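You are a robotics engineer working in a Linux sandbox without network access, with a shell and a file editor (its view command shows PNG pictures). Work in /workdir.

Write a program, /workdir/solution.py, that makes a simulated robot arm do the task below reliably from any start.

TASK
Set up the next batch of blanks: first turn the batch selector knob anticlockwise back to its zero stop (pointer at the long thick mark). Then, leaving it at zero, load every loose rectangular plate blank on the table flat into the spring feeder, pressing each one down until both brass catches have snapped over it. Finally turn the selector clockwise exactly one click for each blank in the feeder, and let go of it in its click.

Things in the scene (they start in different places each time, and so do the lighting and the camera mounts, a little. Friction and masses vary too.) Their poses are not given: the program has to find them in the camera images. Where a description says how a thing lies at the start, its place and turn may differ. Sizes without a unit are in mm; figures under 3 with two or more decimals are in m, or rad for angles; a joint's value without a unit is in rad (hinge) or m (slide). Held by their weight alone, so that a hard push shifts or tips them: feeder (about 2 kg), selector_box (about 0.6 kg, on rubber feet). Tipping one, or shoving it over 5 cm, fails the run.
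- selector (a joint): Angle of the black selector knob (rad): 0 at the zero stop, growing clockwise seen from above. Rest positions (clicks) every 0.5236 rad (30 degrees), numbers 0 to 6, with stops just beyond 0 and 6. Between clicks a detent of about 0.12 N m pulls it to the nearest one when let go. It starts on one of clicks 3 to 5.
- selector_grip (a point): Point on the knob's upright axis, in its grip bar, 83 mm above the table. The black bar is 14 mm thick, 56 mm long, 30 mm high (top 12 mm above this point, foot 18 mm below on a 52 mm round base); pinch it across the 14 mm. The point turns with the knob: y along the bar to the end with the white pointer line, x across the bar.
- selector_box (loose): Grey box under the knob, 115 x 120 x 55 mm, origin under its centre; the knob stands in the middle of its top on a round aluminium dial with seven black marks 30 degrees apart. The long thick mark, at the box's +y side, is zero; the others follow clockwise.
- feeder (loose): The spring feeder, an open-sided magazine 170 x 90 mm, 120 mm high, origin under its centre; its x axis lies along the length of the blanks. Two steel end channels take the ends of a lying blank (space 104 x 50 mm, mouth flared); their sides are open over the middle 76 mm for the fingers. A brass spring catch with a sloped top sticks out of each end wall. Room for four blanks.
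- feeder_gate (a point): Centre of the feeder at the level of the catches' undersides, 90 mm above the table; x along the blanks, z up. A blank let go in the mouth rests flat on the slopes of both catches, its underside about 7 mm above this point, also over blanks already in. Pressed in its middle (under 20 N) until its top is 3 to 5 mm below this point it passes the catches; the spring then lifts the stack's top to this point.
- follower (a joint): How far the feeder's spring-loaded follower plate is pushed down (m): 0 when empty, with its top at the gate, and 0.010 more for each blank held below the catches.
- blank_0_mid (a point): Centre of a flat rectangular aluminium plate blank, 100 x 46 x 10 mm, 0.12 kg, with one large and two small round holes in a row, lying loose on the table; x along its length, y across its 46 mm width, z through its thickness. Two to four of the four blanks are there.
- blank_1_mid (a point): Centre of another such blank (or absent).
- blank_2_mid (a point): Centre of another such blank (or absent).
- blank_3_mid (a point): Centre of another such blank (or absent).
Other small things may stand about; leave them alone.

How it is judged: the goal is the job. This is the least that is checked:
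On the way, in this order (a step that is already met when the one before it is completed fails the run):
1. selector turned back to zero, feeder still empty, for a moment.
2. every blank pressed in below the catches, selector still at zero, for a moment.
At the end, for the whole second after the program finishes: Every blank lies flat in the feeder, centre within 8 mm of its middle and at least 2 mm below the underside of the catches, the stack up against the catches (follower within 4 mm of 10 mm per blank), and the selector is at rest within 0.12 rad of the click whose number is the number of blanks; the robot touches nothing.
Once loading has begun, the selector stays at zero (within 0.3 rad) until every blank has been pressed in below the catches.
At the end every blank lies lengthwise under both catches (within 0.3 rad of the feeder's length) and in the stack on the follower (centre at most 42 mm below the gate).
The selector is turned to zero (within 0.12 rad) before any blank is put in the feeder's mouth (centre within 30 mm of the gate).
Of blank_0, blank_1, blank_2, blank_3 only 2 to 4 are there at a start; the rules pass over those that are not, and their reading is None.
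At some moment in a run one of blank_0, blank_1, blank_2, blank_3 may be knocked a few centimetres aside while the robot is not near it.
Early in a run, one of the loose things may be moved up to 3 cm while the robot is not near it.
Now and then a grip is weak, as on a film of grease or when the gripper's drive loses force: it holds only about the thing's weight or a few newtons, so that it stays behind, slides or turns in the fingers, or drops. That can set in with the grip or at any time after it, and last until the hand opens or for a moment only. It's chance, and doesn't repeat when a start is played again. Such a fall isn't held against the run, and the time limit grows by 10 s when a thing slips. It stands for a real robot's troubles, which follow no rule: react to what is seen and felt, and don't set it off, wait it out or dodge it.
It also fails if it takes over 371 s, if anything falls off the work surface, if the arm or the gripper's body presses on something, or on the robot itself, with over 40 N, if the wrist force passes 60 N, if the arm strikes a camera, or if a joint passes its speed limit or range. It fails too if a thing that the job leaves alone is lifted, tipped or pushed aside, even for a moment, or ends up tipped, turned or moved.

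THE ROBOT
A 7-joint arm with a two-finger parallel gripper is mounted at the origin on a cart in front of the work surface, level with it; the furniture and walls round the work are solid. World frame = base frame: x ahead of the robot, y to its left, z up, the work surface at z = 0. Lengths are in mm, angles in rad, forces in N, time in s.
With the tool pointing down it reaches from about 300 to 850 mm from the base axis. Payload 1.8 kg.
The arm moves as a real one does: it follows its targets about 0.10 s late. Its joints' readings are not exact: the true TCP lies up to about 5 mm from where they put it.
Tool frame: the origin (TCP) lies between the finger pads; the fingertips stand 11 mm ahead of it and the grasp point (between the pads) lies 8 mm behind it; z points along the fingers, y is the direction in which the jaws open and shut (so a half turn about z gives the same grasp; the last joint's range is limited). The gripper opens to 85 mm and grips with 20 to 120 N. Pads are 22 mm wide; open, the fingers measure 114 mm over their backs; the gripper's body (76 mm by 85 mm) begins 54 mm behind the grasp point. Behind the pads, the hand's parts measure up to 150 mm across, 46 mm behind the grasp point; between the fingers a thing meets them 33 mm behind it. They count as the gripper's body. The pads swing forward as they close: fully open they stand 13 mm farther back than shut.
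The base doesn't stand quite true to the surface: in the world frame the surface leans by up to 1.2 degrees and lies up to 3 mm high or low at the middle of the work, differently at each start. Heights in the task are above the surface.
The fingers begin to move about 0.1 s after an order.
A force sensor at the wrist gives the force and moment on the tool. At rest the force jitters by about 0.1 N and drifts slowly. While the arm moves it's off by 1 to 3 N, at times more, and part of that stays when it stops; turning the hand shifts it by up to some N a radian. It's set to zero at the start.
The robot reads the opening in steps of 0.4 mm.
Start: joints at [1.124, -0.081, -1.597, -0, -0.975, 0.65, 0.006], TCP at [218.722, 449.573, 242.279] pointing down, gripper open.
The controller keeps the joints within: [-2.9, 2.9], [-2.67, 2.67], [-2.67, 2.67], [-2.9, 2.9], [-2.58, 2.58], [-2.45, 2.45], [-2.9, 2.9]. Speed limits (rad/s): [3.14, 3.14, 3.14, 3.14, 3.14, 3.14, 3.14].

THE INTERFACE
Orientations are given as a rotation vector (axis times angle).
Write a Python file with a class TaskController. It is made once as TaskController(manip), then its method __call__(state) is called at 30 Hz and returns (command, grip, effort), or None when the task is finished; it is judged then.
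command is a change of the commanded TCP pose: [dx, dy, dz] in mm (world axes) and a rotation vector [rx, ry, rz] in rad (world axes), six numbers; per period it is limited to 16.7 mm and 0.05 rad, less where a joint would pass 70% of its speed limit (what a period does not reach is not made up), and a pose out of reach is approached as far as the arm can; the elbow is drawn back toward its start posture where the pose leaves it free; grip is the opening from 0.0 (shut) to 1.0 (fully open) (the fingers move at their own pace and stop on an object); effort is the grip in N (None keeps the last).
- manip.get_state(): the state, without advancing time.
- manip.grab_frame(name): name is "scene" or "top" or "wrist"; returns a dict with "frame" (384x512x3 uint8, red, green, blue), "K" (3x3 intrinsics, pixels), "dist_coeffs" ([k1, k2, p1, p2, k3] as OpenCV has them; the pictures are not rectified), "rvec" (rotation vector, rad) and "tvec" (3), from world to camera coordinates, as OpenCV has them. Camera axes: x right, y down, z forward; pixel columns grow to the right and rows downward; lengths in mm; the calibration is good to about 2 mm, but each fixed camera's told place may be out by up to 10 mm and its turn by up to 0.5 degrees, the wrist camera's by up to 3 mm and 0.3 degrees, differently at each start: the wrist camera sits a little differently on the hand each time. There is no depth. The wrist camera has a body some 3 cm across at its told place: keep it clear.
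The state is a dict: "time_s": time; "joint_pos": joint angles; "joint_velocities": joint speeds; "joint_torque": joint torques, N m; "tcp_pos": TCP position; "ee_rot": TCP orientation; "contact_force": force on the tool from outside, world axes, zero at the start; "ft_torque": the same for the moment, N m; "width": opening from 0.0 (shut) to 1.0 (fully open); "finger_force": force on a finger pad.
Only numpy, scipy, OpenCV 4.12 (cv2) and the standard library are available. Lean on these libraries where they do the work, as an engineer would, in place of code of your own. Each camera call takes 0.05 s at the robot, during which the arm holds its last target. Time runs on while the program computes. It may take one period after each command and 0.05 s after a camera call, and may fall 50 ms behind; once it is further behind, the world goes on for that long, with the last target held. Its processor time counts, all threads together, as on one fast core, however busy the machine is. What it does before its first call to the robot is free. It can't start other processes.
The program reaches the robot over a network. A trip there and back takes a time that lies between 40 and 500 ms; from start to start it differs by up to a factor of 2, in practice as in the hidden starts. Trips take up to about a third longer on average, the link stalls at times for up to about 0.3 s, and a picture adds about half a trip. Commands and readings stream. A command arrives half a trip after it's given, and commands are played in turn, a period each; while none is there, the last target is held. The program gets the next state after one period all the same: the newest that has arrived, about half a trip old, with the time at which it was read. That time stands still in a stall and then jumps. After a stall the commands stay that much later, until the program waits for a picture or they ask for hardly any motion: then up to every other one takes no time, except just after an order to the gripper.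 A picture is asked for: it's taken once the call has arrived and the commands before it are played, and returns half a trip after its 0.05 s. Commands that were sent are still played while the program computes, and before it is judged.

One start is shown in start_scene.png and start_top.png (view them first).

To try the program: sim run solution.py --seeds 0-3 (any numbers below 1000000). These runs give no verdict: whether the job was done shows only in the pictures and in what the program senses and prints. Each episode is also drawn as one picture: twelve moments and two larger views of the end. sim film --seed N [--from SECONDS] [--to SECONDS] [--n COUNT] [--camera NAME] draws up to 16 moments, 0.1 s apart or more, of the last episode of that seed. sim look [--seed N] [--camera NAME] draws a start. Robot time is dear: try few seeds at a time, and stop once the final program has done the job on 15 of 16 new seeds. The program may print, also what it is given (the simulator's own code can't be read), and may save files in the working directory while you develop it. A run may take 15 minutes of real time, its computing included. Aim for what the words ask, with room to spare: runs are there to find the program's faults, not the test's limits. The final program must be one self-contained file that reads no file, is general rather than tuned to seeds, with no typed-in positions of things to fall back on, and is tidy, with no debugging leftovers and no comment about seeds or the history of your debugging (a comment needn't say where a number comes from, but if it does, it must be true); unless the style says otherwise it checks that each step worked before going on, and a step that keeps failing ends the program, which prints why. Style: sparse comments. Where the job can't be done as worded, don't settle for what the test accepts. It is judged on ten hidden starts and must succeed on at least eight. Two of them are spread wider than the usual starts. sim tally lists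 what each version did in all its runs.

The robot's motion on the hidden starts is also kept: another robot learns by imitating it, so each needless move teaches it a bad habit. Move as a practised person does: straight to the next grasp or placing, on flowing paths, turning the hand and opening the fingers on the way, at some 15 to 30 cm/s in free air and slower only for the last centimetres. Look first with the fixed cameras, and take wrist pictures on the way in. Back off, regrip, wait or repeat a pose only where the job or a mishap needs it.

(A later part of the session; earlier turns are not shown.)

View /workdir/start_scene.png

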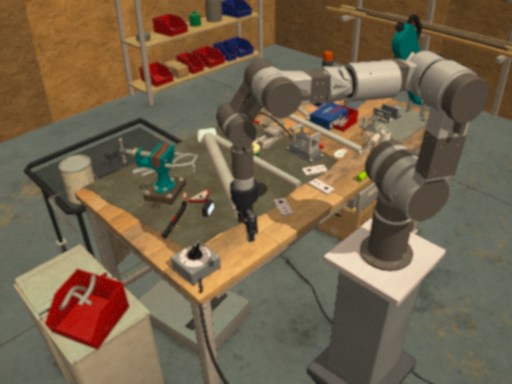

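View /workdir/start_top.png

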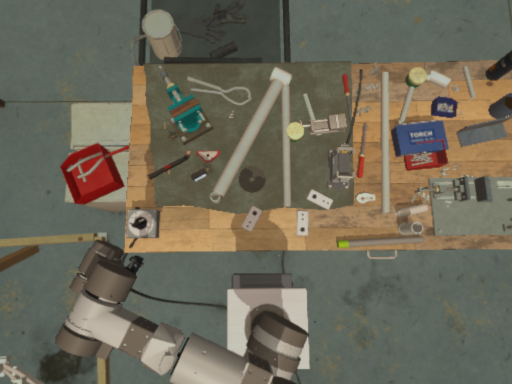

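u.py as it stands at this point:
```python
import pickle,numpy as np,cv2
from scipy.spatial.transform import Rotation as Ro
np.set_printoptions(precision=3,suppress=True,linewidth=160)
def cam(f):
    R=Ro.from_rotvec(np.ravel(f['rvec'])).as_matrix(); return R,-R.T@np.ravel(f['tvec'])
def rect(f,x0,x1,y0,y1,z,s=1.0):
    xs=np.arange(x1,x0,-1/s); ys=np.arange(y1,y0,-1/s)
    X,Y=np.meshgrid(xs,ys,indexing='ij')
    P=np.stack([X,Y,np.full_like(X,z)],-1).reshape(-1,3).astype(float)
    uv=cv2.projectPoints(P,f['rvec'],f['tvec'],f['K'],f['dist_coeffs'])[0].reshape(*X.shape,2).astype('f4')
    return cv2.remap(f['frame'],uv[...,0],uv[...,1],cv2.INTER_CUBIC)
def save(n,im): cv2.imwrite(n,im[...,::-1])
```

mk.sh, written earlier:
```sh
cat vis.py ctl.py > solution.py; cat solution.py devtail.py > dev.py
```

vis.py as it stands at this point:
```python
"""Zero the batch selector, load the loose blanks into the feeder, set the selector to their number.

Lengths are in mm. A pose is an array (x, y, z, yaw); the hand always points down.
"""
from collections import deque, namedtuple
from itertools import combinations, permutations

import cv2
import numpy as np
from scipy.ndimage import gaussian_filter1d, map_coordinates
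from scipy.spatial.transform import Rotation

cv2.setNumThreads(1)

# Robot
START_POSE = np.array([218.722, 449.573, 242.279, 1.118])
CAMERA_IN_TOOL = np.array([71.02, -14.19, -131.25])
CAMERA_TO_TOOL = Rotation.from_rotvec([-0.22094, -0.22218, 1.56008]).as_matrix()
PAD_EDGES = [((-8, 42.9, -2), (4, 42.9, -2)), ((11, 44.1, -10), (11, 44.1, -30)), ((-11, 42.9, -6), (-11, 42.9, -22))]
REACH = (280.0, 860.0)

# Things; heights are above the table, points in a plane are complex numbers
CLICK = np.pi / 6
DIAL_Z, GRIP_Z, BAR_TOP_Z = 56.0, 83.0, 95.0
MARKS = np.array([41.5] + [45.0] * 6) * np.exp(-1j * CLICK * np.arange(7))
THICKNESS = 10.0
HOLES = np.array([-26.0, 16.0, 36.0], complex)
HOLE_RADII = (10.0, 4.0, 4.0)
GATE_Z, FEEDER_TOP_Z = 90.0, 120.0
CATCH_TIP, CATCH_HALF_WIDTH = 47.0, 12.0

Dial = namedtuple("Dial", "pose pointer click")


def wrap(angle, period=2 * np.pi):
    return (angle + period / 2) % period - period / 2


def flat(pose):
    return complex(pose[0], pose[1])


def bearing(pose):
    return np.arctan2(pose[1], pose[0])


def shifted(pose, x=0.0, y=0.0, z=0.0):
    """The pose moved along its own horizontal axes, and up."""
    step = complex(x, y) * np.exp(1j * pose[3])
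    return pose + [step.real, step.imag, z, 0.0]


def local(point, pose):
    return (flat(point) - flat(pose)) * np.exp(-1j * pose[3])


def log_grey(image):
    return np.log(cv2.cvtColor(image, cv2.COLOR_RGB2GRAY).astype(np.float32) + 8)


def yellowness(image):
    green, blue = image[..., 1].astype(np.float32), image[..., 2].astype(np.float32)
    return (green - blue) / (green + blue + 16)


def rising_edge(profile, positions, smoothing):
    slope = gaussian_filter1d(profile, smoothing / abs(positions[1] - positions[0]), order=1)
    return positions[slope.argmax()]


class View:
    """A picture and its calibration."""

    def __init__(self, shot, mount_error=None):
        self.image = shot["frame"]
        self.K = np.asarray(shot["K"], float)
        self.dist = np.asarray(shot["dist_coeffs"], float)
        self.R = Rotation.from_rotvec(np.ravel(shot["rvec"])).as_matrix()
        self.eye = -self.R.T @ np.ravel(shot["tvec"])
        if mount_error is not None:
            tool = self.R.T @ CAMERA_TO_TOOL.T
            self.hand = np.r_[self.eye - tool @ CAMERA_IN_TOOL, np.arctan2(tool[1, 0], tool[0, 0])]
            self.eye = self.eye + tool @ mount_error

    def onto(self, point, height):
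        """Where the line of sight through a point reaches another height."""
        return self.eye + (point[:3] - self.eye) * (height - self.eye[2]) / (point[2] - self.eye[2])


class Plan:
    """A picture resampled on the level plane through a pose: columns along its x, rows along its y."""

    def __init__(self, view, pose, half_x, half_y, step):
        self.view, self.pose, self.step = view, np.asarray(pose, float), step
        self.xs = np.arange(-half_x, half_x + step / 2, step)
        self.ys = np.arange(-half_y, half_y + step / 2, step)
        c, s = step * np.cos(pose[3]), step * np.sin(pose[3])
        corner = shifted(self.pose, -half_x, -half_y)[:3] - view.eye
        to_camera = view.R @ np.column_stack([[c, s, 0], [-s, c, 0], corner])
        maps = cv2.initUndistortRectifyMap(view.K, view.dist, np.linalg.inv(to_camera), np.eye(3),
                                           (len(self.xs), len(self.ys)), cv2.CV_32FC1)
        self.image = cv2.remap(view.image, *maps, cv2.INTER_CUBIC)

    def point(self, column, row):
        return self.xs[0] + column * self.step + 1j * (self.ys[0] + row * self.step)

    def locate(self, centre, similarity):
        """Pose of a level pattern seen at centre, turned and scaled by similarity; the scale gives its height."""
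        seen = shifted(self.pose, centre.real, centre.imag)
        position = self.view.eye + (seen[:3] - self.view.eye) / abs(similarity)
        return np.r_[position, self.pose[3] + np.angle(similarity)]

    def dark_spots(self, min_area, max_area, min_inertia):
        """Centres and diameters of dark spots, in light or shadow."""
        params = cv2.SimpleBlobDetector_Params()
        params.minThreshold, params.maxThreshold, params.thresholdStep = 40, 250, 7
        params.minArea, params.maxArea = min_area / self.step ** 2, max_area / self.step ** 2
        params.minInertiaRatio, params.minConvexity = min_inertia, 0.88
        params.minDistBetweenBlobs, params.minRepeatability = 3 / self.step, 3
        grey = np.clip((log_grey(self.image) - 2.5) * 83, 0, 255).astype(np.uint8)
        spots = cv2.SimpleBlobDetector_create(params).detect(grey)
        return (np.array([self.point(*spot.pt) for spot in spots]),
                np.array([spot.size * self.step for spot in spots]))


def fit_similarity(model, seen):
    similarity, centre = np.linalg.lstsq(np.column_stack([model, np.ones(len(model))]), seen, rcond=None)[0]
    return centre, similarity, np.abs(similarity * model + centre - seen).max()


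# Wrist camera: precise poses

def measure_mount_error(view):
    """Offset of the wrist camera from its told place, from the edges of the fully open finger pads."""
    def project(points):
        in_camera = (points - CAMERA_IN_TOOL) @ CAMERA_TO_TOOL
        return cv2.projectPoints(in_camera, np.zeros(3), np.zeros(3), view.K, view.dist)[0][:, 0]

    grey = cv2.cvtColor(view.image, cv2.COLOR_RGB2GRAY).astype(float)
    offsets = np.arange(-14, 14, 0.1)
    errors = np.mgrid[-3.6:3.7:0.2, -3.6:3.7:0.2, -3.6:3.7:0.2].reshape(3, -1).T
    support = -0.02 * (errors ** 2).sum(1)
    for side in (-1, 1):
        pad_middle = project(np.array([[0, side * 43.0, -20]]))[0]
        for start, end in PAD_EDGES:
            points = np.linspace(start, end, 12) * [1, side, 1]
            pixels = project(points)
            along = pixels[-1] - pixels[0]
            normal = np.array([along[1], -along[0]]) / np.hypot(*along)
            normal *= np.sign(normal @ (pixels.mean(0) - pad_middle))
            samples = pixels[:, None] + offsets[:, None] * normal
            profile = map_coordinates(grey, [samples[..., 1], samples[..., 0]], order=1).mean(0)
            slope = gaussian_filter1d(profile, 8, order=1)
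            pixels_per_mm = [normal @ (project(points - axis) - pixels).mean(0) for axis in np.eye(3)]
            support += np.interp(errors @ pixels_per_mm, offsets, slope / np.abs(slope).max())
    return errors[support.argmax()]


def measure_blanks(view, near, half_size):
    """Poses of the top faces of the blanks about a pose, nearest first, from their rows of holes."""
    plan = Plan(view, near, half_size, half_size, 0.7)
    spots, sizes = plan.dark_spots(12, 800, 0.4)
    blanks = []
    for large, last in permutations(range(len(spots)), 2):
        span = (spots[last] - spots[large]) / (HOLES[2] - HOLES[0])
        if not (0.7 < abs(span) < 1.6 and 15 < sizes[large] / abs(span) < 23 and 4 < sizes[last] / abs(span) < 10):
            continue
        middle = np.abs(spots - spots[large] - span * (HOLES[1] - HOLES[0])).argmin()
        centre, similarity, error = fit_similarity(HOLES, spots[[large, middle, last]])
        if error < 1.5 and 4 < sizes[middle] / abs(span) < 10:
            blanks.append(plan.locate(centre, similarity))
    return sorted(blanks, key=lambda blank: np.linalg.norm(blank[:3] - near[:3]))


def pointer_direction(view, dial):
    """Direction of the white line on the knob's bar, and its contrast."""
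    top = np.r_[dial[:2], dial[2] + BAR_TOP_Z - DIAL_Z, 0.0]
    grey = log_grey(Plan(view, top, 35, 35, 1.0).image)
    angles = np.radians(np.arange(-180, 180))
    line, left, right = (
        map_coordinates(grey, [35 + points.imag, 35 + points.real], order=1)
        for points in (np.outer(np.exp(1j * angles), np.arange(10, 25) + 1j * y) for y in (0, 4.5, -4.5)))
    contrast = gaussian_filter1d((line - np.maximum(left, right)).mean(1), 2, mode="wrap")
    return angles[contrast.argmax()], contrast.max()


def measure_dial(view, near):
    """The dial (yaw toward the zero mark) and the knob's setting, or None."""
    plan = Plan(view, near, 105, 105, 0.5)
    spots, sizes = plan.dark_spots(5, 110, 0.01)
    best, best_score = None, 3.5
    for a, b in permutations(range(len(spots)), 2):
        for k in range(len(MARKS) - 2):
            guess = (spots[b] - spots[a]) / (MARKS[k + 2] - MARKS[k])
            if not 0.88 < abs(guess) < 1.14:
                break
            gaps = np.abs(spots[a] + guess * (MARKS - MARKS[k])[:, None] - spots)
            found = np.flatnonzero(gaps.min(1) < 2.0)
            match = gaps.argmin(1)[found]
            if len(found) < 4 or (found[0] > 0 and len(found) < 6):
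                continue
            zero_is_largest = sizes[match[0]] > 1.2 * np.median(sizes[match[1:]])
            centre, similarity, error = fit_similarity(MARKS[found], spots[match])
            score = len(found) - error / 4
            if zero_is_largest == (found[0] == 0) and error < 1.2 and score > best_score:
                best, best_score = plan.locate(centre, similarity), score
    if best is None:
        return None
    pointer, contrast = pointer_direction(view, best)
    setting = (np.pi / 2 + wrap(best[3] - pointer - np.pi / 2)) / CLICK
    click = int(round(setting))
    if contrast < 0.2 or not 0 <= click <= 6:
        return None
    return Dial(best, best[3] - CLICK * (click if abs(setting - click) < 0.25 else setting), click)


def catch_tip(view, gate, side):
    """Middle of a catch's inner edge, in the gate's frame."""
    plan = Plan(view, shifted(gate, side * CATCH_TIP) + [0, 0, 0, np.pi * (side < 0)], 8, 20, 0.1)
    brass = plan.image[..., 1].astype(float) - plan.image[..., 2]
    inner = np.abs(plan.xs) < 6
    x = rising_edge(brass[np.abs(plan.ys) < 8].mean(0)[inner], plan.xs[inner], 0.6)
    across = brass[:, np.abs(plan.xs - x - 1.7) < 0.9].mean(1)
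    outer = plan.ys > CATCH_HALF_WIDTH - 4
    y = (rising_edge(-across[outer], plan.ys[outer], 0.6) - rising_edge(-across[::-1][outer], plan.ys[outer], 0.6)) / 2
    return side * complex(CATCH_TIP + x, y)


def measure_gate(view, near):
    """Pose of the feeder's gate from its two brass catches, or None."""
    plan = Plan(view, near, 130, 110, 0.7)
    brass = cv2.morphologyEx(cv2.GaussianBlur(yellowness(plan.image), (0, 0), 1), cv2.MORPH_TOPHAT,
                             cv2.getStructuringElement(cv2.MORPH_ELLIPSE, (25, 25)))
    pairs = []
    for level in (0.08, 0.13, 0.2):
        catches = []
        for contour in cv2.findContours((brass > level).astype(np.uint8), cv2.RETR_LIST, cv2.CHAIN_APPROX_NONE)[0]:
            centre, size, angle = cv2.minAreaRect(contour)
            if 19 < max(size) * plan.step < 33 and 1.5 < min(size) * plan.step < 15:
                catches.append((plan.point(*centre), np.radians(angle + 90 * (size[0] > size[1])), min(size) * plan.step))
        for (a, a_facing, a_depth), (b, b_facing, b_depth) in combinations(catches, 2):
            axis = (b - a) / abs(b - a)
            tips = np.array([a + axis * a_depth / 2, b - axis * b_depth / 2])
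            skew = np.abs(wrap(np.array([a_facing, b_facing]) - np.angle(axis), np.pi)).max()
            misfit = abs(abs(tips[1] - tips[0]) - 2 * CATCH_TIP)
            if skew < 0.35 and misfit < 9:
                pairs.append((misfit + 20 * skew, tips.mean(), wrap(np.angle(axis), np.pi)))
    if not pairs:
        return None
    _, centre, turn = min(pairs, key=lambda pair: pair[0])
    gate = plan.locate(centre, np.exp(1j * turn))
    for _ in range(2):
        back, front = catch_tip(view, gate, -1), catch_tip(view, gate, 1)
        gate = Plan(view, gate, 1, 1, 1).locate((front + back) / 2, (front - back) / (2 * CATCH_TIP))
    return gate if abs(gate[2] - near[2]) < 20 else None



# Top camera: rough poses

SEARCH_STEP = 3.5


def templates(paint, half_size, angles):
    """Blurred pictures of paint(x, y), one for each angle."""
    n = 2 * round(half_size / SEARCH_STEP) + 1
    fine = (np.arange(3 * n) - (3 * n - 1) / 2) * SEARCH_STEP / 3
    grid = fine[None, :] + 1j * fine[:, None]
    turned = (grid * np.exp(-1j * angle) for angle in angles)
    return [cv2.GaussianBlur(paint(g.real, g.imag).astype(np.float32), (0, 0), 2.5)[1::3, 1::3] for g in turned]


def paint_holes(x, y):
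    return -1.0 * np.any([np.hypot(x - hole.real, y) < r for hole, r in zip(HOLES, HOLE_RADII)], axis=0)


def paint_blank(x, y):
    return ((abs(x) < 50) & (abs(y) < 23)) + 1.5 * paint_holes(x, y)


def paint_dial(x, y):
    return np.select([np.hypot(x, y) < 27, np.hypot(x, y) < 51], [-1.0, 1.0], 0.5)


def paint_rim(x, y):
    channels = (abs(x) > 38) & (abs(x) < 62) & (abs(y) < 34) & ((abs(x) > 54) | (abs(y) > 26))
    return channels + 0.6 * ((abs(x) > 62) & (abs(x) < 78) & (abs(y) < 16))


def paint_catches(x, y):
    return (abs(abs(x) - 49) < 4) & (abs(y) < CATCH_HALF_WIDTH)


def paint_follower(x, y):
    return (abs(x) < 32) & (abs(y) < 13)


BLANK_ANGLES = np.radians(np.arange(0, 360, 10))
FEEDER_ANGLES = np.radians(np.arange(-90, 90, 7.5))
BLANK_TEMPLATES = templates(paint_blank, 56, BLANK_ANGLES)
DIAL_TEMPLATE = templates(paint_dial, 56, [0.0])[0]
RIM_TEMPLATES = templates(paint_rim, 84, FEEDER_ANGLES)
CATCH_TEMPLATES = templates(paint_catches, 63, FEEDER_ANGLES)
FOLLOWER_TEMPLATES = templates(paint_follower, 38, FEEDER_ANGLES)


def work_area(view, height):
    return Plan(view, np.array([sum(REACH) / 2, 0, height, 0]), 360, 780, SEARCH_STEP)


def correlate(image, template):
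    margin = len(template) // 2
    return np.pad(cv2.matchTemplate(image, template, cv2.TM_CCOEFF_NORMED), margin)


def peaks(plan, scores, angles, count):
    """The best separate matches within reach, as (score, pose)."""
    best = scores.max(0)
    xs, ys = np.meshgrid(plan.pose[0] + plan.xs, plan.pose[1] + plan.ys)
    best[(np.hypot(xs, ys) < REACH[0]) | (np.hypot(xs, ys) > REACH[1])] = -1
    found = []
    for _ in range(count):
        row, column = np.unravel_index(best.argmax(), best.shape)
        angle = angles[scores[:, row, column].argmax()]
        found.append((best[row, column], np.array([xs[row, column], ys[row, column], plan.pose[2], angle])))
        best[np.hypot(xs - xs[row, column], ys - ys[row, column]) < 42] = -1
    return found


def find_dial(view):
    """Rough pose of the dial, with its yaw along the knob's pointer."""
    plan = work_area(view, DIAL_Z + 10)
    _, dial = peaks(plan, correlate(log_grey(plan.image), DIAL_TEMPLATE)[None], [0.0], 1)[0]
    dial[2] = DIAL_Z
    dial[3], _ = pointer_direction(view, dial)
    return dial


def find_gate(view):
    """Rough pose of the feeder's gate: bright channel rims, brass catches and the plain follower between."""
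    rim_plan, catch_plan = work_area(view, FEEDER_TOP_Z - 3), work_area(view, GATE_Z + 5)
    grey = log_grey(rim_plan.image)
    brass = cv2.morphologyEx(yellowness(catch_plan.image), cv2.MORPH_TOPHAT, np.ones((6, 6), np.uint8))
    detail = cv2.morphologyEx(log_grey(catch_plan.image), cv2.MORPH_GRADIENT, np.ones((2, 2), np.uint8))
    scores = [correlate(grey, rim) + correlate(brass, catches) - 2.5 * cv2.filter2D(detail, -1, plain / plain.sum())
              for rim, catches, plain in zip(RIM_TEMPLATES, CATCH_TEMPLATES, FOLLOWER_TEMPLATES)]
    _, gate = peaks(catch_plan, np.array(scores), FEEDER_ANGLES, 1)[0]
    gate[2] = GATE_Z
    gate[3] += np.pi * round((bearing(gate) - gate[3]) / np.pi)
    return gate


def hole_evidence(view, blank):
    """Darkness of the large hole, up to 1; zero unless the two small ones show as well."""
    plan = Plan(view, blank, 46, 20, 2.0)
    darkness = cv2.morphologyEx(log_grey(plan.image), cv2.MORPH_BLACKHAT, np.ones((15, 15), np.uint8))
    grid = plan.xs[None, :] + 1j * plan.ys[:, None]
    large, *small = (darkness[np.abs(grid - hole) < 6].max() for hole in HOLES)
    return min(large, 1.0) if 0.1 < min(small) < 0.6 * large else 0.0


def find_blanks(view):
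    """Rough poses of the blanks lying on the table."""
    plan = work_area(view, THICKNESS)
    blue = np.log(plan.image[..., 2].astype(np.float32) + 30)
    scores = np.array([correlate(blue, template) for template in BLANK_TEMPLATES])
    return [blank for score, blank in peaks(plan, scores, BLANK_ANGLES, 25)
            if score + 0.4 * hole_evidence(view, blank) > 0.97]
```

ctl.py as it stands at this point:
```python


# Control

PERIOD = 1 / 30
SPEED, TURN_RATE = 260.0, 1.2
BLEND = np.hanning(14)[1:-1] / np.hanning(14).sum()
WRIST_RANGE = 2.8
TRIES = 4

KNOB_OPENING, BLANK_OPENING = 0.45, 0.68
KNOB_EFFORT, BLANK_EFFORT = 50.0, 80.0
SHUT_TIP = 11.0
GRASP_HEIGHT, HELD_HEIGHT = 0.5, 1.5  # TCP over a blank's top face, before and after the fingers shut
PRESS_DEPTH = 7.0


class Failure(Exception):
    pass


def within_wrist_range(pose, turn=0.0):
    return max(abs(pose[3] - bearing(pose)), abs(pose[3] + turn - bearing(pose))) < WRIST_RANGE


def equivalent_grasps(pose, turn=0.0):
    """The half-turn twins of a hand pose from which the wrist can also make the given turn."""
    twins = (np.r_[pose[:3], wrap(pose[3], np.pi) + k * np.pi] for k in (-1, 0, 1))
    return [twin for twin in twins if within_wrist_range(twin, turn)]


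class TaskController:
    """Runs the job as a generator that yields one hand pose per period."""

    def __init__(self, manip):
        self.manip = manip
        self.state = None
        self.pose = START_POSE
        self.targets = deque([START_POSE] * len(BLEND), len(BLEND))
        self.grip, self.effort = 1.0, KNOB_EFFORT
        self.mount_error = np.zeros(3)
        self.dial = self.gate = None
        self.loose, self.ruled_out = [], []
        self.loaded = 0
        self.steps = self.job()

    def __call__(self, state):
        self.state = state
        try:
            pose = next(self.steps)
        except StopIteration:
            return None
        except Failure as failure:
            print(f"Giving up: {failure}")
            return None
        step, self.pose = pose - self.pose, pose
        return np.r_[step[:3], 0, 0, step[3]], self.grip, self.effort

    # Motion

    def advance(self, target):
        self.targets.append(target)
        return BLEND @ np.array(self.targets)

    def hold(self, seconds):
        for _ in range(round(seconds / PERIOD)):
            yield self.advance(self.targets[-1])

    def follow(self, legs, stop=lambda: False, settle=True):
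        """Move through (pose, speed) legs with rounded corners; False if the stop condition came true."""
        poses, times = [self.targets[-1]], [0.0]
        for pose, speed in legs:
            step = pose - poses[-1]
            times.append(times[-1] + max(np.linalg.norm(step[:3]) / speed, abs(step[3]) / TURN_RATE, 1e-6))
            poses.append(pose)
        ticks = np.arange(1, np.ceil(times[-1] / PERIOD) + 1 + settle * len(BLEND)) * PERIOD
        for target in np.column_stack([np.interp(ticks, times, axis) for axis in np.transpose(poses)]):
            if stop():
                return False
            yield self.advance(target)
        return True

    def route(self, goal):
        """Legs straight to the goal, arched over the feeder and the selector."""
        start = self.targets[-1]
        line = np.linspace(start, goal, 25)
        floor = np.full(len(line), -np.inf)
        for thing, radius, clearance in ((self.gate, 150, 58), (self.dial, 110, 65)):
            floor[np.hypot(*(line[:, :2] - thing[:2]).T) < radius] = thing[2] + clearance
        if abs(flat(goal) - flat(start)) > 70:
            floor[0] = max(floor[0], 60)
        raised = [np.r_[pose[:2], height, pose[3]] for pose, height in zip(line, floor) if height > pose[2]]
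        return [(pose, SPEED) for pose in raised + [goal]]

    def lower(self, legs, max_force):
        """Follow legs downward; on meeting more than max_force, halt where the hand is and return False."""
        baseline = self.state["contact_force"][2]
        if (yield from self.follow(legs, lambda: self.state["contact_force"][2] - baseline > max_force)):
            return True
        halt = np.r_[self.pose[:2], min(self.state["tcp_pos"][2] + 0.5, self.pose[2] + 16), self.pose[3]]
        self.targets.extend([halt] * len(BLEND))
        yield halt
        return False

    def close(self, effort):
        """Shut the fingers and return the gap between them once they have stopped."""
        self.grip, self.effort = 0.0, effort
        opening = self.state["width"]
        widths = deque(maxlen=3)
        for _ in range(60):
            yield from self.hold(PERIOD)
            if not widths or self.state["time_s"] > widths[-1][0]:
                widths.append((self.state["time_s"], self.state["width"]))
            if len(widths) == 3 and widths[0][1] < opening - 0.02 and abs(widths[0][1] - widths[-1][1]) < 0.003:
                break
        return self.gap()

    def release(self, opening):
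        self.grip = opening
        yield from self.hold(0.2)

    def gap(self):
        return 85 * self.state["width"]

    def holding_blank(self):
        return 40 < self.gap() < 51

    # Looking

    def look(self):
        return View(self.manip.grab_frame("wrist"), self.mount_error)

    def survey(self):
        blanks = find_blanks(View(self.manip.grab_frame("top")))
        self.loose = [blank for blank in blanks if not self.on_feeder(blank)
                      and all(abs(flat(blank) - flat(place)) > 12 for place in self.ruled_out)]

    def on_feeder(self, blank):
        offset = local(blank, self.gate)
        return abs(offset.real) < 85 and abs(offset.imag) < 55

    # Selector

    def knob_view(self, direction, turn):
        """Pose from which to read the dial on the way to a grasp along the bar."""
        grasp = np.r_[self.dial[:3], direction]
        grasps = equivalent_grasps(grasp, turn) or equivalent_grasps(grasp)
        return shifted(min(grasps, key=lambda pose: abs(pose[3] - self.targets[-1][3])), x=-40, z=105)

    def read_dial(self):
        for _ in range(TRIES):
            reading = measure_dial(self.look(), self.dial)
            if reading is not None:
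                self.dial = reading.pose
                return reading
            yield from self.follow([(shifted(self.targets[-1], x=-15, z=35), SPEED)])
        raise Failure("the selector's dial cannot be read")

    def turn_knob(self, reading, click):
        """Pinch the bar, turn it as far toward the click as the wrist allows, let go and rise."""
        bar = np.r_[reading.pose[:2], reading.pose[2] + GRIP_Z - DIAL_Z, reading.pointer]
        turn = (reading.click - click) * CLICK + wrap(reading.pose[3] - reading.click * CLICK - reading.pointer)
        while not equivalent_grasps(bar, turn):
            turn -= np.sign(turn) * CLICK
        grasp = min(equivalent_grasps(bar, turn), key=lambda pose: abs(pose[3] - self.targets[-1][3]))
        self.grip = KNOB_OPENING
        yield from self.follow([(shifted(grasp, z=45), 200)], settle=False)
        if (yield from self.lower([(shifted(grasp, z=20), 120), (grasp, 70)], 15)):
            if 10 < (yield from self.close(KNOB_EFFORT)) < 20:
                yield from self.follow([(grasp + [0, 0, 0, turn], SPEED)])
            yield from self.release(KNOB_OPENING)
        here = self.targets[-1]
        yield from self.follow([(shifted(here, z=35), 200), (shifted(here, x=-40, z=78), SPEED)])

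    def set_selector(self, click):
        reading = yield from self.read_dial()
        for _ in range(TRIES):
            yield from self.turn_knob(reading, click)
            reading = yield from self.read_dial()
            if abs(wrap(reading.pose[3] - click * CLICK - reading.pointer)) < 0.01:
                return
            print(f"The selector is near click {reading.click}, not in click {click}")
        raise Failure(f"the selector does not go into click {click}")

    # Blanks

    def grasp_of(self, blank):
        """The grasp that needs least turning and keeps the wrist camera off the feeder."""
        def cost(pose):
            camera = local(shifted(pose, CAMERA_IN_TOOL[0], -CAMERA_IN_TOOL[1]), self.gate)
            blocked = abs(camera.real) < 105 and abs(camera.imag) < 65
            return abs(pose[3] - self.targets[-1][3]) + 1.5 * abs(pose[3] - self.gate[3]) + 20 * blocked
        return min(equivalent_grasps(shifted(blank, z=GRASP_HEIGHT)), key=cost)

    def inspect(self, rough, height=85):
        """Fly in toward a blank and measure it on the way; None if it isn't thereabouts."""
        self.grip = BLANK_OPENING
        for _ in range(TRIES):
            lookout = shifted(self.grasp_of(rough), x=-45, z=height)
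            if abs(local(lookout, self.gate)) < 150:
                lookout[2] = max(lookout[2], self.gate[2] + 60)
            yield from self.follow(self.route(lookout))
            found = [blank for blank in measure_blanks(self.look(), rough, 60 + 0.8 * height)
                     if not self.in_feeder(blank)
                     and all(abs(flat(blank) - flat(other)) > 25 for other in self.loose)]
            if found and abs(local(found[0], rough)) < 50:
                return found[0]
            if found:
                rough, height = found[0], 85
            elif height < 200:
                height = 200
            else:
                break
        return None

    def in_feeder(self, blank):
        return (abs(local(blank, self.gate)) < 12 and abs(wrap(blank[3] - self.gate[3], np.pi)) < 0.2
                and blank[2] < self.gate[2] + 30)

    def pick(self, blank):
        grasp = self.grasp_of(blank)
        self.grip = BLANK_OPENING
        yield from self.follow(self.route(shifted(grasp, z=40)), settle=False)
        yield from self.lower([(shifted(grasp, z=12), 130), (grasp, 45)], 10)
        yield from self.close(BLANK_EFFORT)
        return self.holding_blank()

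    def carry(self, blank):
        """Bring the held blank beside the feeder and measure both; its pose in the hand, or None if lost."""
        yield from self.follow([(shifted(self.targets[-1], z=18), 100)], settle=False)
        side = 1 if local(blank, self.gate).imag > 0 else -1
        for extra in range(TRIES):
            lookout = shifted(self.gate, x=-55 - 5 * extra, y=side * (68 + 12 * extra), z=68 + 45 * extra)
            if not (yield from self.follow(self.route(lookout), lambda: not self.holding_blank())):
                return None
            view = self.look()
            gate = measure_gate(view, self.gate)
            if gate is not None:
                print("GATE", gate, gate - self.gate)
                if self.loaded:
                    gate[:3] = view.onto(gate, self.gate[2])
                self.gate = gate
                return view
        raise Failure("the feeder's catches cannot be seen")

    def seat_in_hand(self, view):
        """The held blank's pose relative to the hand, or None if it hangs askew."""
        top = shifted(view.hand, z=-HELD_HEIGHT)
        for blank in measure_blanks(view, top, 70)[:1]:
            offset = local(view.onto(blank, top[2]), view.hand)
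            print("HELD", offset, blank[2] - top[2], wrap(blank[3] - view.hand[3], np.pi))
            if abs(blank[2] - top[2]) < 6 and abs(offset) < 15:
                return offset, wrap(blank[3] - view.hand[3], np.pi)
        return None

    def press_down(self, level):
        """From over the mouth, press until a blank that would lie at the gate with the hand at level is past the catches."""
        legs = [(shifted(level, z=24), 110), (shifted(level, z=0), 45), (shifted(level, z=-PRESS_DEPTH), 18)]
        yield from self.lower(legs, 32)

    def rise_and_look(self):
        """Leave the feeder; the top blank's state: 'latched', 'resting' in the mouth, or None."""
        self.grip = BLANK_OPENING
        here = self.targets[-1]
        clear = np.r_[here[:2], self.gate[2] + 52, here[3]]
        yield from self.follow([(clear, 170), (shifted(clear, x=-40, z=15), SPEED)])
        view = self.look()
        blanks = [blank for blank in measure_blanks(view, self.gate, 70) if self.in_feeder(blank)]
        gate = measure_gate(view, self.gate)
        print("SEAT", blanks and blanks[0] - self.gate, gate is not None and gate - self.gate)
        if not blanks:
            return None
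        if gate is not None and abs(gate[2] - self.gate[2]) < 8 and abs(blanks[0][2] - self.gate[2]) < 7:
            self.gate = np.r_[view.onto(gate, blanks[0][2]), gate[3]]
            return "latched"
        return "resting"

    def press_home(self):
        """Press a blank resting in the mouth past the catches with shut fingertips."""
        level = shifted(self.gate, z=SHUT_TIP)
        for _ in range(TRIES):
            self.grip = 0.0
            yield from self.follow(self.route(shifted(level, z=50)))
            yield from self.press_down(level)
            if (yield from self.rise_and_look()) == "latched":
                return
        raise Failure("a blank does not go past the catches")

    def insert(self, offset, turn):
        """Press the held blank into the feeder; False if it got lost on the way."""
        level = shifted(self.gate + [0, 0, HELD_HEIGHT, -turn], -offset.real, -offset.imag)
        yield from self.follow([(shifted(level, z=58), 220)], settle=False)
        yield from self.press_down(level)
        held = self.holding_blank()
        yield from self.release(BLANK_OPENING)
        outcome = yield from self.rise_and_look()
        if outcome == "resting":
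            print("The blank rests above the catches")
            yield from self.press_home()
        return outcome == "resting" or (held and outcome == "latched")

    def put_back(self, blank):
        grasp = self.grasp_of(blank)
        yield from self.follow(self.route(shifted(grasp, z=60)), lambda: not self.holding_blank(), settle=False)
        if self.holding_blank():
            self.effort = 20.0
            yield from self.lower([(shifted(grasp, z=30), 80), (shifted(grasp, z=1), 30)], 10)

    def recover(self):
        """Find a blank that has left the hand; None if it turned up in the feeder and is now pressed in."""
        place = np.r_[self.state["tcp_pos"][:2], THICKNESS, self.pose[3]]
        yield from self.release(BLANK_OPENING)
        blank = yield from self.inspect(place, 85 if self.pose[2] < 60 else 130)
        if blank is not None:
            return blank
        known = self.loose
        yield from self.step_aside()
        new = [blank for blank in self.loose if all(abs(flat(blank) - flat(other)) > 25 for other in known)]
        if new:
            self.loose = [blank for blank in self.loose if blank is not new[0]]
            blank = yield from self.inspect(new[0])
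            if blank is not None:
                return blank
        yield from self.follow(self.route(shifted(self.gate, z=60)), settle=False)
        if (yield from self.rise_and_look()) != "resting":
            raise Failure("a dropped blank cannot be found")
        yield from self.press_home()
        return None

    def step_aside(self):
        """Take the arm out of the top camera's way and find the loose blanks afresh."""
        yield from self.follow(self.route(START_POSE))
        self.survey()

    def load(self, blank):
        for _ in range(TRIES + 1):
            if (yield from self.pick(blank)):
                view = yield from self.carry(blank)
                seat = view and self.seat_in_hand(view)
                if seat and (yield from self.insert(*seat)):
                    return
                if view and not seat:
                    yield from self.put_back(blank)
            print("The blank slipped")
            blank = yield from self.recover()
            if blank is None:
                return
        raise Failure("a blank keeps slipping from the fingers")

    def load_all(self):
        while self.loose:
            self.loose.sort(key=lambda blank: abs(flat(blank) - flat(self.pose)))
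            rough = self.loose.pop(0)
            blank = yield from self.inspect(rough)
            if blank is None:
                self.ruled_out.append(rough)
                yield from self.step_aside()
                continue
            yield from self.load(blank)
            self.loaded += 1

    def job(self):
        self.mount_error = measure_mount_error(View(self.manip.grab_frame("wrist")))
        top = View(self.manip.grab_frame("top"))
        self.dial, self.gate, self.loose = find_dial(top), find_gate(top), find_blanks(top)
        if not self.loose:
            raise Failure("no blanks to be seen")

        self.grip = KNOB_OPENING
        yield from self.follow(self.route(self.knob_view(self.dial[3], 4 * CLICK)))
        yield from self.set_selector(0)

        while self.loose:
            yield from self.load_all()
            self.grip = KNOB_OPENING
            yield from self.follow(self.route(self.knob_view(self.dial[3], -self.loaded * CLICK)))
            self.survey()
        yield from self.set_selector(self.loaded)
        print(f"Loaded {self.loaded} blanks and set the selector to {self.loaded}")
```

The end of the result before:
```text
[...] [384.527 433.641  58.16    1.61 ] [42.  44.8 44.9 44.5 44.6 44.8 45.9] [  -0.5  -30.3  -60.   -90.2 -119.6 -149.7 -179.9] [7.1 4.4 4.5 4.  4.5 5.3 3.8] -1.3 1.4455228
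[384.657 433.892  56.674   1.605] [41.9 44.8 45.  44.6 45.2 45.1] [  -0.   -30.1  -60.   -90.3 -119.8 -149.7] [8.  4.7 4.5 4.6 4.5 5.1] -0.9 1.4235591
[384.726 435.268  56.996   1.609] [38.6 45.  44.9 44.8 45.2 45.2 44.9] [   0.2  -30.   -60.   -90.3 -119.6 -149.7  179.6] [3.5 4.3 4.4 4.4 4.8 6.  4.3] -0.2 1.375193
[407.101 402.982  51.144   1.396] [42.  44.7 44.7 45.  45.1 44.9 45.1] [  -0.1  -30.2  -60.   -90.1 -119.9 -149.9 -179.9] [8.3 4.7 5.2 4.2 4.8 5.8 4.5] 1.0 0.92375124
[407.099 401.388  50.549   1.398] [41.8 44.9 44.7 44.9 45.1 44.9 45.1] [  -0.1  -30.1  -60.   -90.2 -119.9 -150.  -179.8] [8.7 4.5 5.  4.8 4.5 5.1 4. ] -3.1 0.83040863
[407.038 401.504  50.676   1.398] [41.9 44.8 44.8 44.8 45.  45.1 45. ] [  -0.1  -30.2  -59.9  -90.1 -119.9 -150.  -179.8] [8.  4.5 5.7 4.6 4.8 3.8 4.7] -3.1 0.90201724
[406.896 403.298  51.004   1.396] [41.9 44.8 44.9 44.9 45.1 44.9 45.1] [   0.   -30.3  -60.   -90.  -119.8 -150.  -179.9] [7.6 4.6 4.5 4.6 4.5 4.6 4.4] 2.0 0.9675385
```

```bash
cd /workdir; python3 - <<'E'
s=open('vis.py').read()
s=s.replace("np.array([41.5] + [45.0] * 6)","np.array([41.0] + [44.2] * 6)")
s=s.replace('''"""Middle of a catch's inner edge, in the gate's frame."""''','''"""Middle of a catch's inner edge in the gate's frame, and how well the brass stands out there."""''')
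s=s.replace("    return side * complex(CATCH_TIP + x, y)","""    yellow = yellowness(plan.image)[np.abs(plan.ys - y) < 10].mean(0)
    return side * complex(CATCH_TIP + x, y), np.interp(x + 1.5, plan.xs, yellow) - np.interp(x - 2, plan.xs, yellow)""")
s=s.replace("back, front = catch_tip(view, gate, -1), catch_tip(view, gate, 1)","(back, _), (front, _) = catch_tip(view, gate, -1), catch_tip(view, gate, 1)")
open('vis.py','w').write(s)
s=open('ctl.py').read()
s=s.replace("def grasp_of(self, blank):","def grasp_of(self, blank, margin=15):")
s=s.replace("abs(camera.real) < 105 and abs(camera.imag) < 65","abs(camera.real) < 62 + margin and abs(camera.imag) < 34 + margin")
s=s.replace("self.grasp_of(rough)","self.grasp_of(rough, margin=30)")
s=s.replace("abs(pose[3] - self.targets[-1][3]) + 1.5 * abs(pose[3] - self.gate[3])","abs(pose[3] - self.targets[-1][3]) + (margin > 15) * 1.5 * abs(pose[3] - self.gate[3])")
a=s.index("    def carry(");b=s.index("    def seat_in_hand")
s=s[:a]+'''    def carry(self, blank):
        """Bring the held blank to the feeder and return a view of both; None if the grip gives way."""
        def gives_way():
            near_table = self.state["tcp_pos"][2] < blank[2] + 12
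            return not self.holding_blank() or (near_table and self.state["finger_force"] < 15)

        if not (yield from self.follow([(shifted(self.targets[-1], z=18), 100)], gives_way, settle=False)):
            return None
        if self.loaded:
            if not (yield from self.follow(self.route(shifted(self.gate, z=60)), gives_way)):
                return None
            view = self.look()
            tip, contrast = catch_tip(view, self.gate, 1)
            print("TIP", tip, contrast)
            if contrast > 0.08 and abs(tip - CATCH_TIP) < 3:
                return view
        side = 1 if local(blank, self.gate).imag > 0 else -1
        for extra in range(TRIES):
            lookout = shifted(self.gate, x=-58 - 8 * extra, y=side * 90, z=85 + 45 * extra)
            if not (yield from self.follow(self.route(lookout), gives_way)):
                return None
            view = self.look()
            gate = measure_gate(view, self.gate)
            if gate is not None:
                print("GATE", gate, gate - self.gate)
                self.gate = gate
                return view
        raise Failure("the feeder's catches cannot be seen")

'''+s[b:]
s=s.replace("""        grasp = self.grasp_of(blank)
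        yield from self.follow(self.route(shifted(grasp, z=60)), lambda: not self.holding_blank(), settle=False)
        if self.holding_blank():
            self.effort = 20.0
            yield from self.lower([(shifted(grasp, z=30), 80), (shifted(grasp, z=1), 30)], 10)
""","""        grasp = self.grasp_of(blank)
        yield from self.follow(self.route(shifted(grasp, z=45)), lambda: not self.holding_blank())
        if self.holding_blank():
            self.effort = 20.0
            yield from self.lower([(shifted(grasp, z=20), 50), (shifted(grasp, z=2), 15)], 6)
""")
s=s.replace("""                if view and not seat:
""","""                if not seat and self.holding_blank():
""")
s=s.replace("""        place = np.r_[self.state["tcp_pos"][:2], THICKNESS, self.pose[3]]
        yield from self.release(BLANK_OPENING)
        blank = yield from self.inspect(place, 85 if self.pose[2] < 60 else 130)""","""        x, y, z = self.state["tcp_pos"]
        yield from self.release(BLANK_OPENING)
        blank = yield from self.inspect(np.array([x, y, THICKNESS, self.pose[3]]), 85 if z < 60 else 130)""")
open('ctl.py','w').write(s)
E
cat > slips.py <<'E'
import sys,glob,os
from u import *
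for k in sorted(glob.glob('d/r_*'),key=os.path.getmtime)[-int(sys.argv[1]):]:
    log,P,e=pickle.load(open(k,'rb'));t0=None;n=0;weak=False
    for st,p,g,w in log:
        if g>0: t0=None;weak=False;continue
        if t0 is None and st['finger_force']>30: t0=st['time_s'];n+=1;w0=st['width']
        if t0 and not weak and (st['finger_force']<20 or abs(st['width']-w0)*85>5):
            weak=True;print('  ',k,'t=%.1f after %.2f'%(st['time_s'],st['time_s']-t0),st['tcp_pos'],'F %.0f'%st['finger_force'],w[-50:])
    print(k,n,'grips')
E
sh mk.sh; time sim run dev.py --seeds 3-10; python3 slips.py 8
```

```text
seed 3: ran (37.07 s, 1.29 s of it while the program computed)
  peaks (forces smoothed over 0.04 s; joint_speed as a share of its limit): {'wrist_N': 7.93, 'joint_speed': 0.39}
  printed:
    KEY 1332.244 [-0.6 -1.   1.2]
    GATE [ 593.44 -270.16   84.11    0.03] [-5.06  2.34 -5.89  0.03]
    HELD (0.20899255755101379+0.21006016432842672j) 0.27424862698785546 -0.0016899638786784799
    SEAT [ 0.53 -0.33  0.6  -0.  ] [0.08 1.42 2.34 0.01]
    TIP (46.49999999999997-0.6500000000000092j) 0.2506760638207186
    HELD (-0.03995178364895123+0.18999376716056995j) -1.546041673885071 -0.0013011027476486081
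    SEAT [-0.96 -0.37 -0.89 -0.  ] [ 0.28  0.19  2.13 -0.  ]
    Loaded 2 blanks and set the selector to 2
seed 4: ran (44.68 s, 1.27 s of it while the program computed)
  peaks (forces smoothed over 0.04 s; joint_speed as a share of its limit): {'wrist_N': 9.99, 'joint_speed': 0.49}
  printed:
    KEY 1312.613 [-1.2 -0.8 -1.8]
    GATE [ 672.4  -214.58   90.     -0.24] [ 7.4  -8.58  0.    0.02]
    HELD (-0.8916879867268834-0.012297195759646856j) 0.4611583049759247 0.0005291941240086473
    SEAT [ 0.77  0.   -0.98 -3.14] [-0.07  0.98  2.39 -0.01]
    TIP (47.89999999999997-0.4000000000000057j) 0.2837335215299387
    HELD (0.43594794749577265+0.2213334557219598j) -1.280551823043396 0.003457292699604375
    SEAT [-0.07  0.17  0.24  0.  ] [0.62 0.16 3.03 0.  ]
    TIP (47.599999999999966-0.4000000000000057j) 0.2810375358676538
    HELD (0.6706362517315074+0.06196193009335915j) -1.0771247913571358 -0.0018851997337456794
    SEAT [-0.23  0.78  0.14 -3.14] [ 0.37  0.12  2.82 -0.  ]
    Loaded 3 blanks and set the selector to 3
seed 5: ran (62.37 s, 2.42 s of it while the program computed)
  peaks (forces smoothed over 0.04 s; joint_speed as a share of its limit): {'wrist_N': 9.07, 'joint_speed': 0.5}
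  printed:
    KEY 1333.121 [-2.6 -1.4 -0.6]
    The blank slipped
    GATE [ 639.99 -287.86   81.37   -0.13] [ 2.99 -4.86 -8.63  0.  ]
    HELD (-0.9498631514182057-0.3033051380304916j) 1.2623424174825004 -0.003742504406531788
    SEAT [ 0.9  -0.29 -0.82  0.  ] [ 0.51  1.3   2.16 -0.  ]
    TIP (47.599999999999966-0.30000000000000426j) 0.3390342816710469
    HELD (-0.3309582449942252-0.20541762137381092j) -0.27112518406440245 -0.0016683579193301767
    SEAT [ 0.02 -0.29  0.12 -3.14] [0.43 0.08 3.01 0.  ]
    TIP (47.69999999999997-0.4000000000000057j) 0.3473175391554832
    HELD (-0.15270704480208147-0.07694558856016959j) 1.0161560785580264 0.004830525469859737
    SEAT [ 0.05 -0.5  -0.07 -0.  ] [ 0.5   0.17  2.8  -0.  ]
    TIP (47.79999999999997-0.30000000000000426j) 0.348817221820354
    HELD (-0.2742126124517744-0.14961597122620357j) 0.42860176600530053 -0.0022329789649966347
    SEAT [ 0.44 -0.33  0.01  0.  ] [0.45 0.21 3.02 0.  ]
    Loaded 4 blanks and set the selector to 4
seed 6: ran (37.96 s, 1.39 s of it while the program computed)
  peaks (forces smoothed over 0.04 s; joint_speed as a share of its limit): {'wrist_N': 10.37, 'joint_speed': 0.45}
  printed:
    KEY 1353.815 [-0.4 -1.8  2.2]
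    GATE [ 639.26 -246.02   87.94   -0.06] [-4.74 -1.52 -2.06  0.07]
    HELD (-0.06006054275040975-0.024538215911502653j) 0.6882958788715712 0.00122103669332696
    SEAT [ 0.53  0.06 -0.32  0.  ] [-0.05  1.07  2.56 -0.01]
    TIP (47.69999999999997-0.5000000000000071j) 0.39849417307414114
    HELD (1.2274285896798947+0.21178880785497323j) -1.3451516249195379 0.0031829183685680995
    SEAT [-0.54  0.24 -0.19  0.  ] [ 0.55  0.19  2.76 -0.  ]
    Loaded 2 blanks and set the selector to 2
seed 7: ran (54.72 s, 2.61 s of it while the program computed)
  peaks (forces smoothed over 0.04 s; joint_speed as a share of its limit): {'wrist_N': 37.23, 'joint_speed': 0.43}
  printed:
    KEY 1311.383 [-0.4  0.   1. ]
    GATE [ 658.8  -252.44   85.81   -0.16] [-6.2  -4.44 -4.19 -0.03]
    HELD (0.14574009607063185+0.024491693875109195j) -0.6152792374615785 0.0003797376262824059
    SEAT [-0.02 -0.26  0.81  0.  ] [-0.05  1.33  1.08 -0.  ]
    TIP (46.99999999999997-0.4000000000000057j) 0.3420782312750809
    HELD (0.6327972153054857-0.17036988757423094j) 0.2750872000854656 -0.0019940448865227722
    SEAT [ 1.11  0.04 -1.51 -3.14] [ 0.12 -0.01  0.43 -0.  ]
    TIP (47.199999999999974-0.30000000000000426j) 0.33577394671738064
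    HELD (0.00870082438701136-0.15978387002146674j) 0.6336678978599934 0.001170577955233565
    SEAT [ 1.06  0.18 -0.08 -3.14] [0.25 0.1  1.72 0.  ]
    TIP (47.199999999999974-0.30000000000000426j) 0.3571434244513506
    HELD (-0.3099489890148665+0.03301041065932311j) 1.3214597336627492 0.003011208553838518
    SEAT [ 0.23 -0.38  1.34 -0.  ] [0.45 0.16 2.16 0.  ]
    Loaded 4 blanks and set the selector to 4
seed 8: ran (42.54 s, 1.13 s of it while the program computed)
  peaks (forces smoothed over 0.04 s; joint_speed as a share of its limit): {'wrist_N': 7.97, 'joint_speed': 0.39}
  printed:
    KEY 1332.365 [0.4 0.2 1. ]
    GATE [ 543.13 -262.9    88.61    0.17] [-2.87 -0.9  -1.39  0.04]
    HELD (-0.3550147974697707+0.049900672597663794j) -0.1175722443599625 -0.0011408316668364282
    SEAT [ 0.47 -0.27 -1.07 -0.  ] [-0.05  1.36  1.7  -0.  ]
    TIP (47.69999999999997-0.6500000000000092j) 0.2654492780566201
    HELD (-0.08542054604280241-0.01651861899384793j) -0.27742851356234155 -0.0013436981447609853
    SEAT [ 0.21 -0.07 -0.12 -0.  ] [0.45 0.22 2.96 0.  ]
    TIP (47.99999999999997-0.5500000000000078j) 0.2830320149660097
    HELD (-0.3519411714352668+0.09596891288907915j) 0.30044631930809373 0.00112435192925453
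    SEAT [ 0.05 -0.05  0.31  3.14] [0.35 0.25 2.96 0.  ]
    Loaded 3 blanks and set the selector to 3
seed 9: ran (52.03 s, 0.85 s of it while the program computed)
  peaks (forces smoothed over 0.04 s; joint_speed as a share of its limit): {'wrist_N': 8.05, 'joint_speed': 0.39}
  printed:
    KEY 1337.606 [-0.4 -2.   0.8]
    GATE [ 653.71 -243.95   88.39    0.18] [-11.29  -9.95  -1.61   0.05]
    HELD (-0.6774807778877386+0.16571990265824335j) 0.549196430101972 0.00121973227681349
    SEAT [-0.03 -0.34 -0.76 -0.  ] [-0.52  1.07  1.29 -0.01]
    TIP (47.79999999999997-0.15000000000000213j) 0.14242156129330397
    HELD (-0.717562383405334+0.16064675352701874j) 0.23565945859172643 0.000830666591582041
    SEAT [ 0.1   0.1  -0.16  3.14] [0.3  0.19 1.93 0.  ]
    TIP (47.599999999999966-0.4000000000000057j) 0.14720232237596073
    HELD (-0.13687814770944517+0.03326192264075255j) 0.28723693290749 0.001106668211318329
    SEAT [-0.    0.21  0.17  3.14] [0.26 0.2  2.35 0.  ]
    TIP (47.69999999999997-0.4500000000000064j) 0.15051703178323808
    HELD (-0.7363683530398633+0.06836136616021485j) 0.7862374289451566 0.0004893959116254454
    SEAT [ 0.37 -0.19  0.02 -0.  ] [ 0.27  0.32  1.92 -0.  ]
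    Loaded 4 blanks and set the selector to 4
seed 10: ran (44.71 s, 0.76 s of it while the program computed)
  peaks (forces smoothed over 0.04 s; joint_speed as a share of its limit): {'wrist_N': 8.24, 'joint_speed': 0.39}
  printed:
    KEY 1353.748 [ 1.2  1.  -1.2]
    GATE [ 626.01 -235.51   85.54   -0.2 ] [-0.49 -5.01 -4.46 -0.07]
    HELD (-0.4866500425275406+0.02574934978459749j) 0.5164031696878055 0.0014481251230935577
    SEAT [ 0.41 -0.06  0.28 -3.14] [ 0.19  1.1   2.38 -0.01]
    TIP (47.49999999999997-0.25000000000000355j) 0.36462160572409574
    HELD (-0.05094881578384997+0.0030185811211668155j) 0.9037585941320003 0.00010595768010035478
    SEAT [ 0.48  0.13 -0.35 -0.  ] [0.44 0.07 2.17 0.  ]
    TIP (47.69999999999997-0.4500000000000064j) 0.3635126240551465
    HELD (-0.971915087338007-0.010237720961919106j) 1.5105274084760936 0.00025140162656200893
    SEAT [1.07 0.19 0.16 0.  ] [ 0.43  0.11  2.83 -0.  ]
    Loaded 3 blanks and set the selector to 3
seed 3 drawn, picture: /workdir/pics/film_34_3.png
seed 4 drawn, picture: /workdir/pics/film_34_4.png
seed 5 drawn, picture: /workdir/pics/film_34_5.png
seed 6 drawn, picture: /workdir/pics/film_34_6.png
seed 7 drawn, picture: /workdir/pics/film_34_7.png
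seed 8 drawn, picture: /workdir/pics/film_34_8.png
seed 9 drawn, picture: /workdir/pics/film_34_9.png
seed 10 drawn, picture: /workdir/pics/film_34_10.png
8 run
d/r_1332.244.pkl 4 grips
d/r_1353.815.pkl 4 grips
   d/r_1312.613.pkl t=22.7 after 1.20 [ 581.464 -301.862  151.64 ] F 20 job/load_all/load/carry/follow
d/r_1312.613.pkl 5 grips
   d/r_1333.121.pkl t=12.7 after 0.63 [400.307 188.894  15.986] F 9 job/load_all/load/put_back/follow
d/r_1333.121.pkl 7 grips
d/r_1311.383.pkl 6 grips
   d/r_1332.365.pkl t=11.2 after 0.47 [411.497 111.715   9.617] F 17 job/load_all/load/carry/follow
d/r_1332.365.pkl 5 grips
d/r_1353.748.pkl 5 grips
d/r_1337.606.pkl 6 grips

real	9m5.453s
user	0m0.078s
sys	0m0.041s
```

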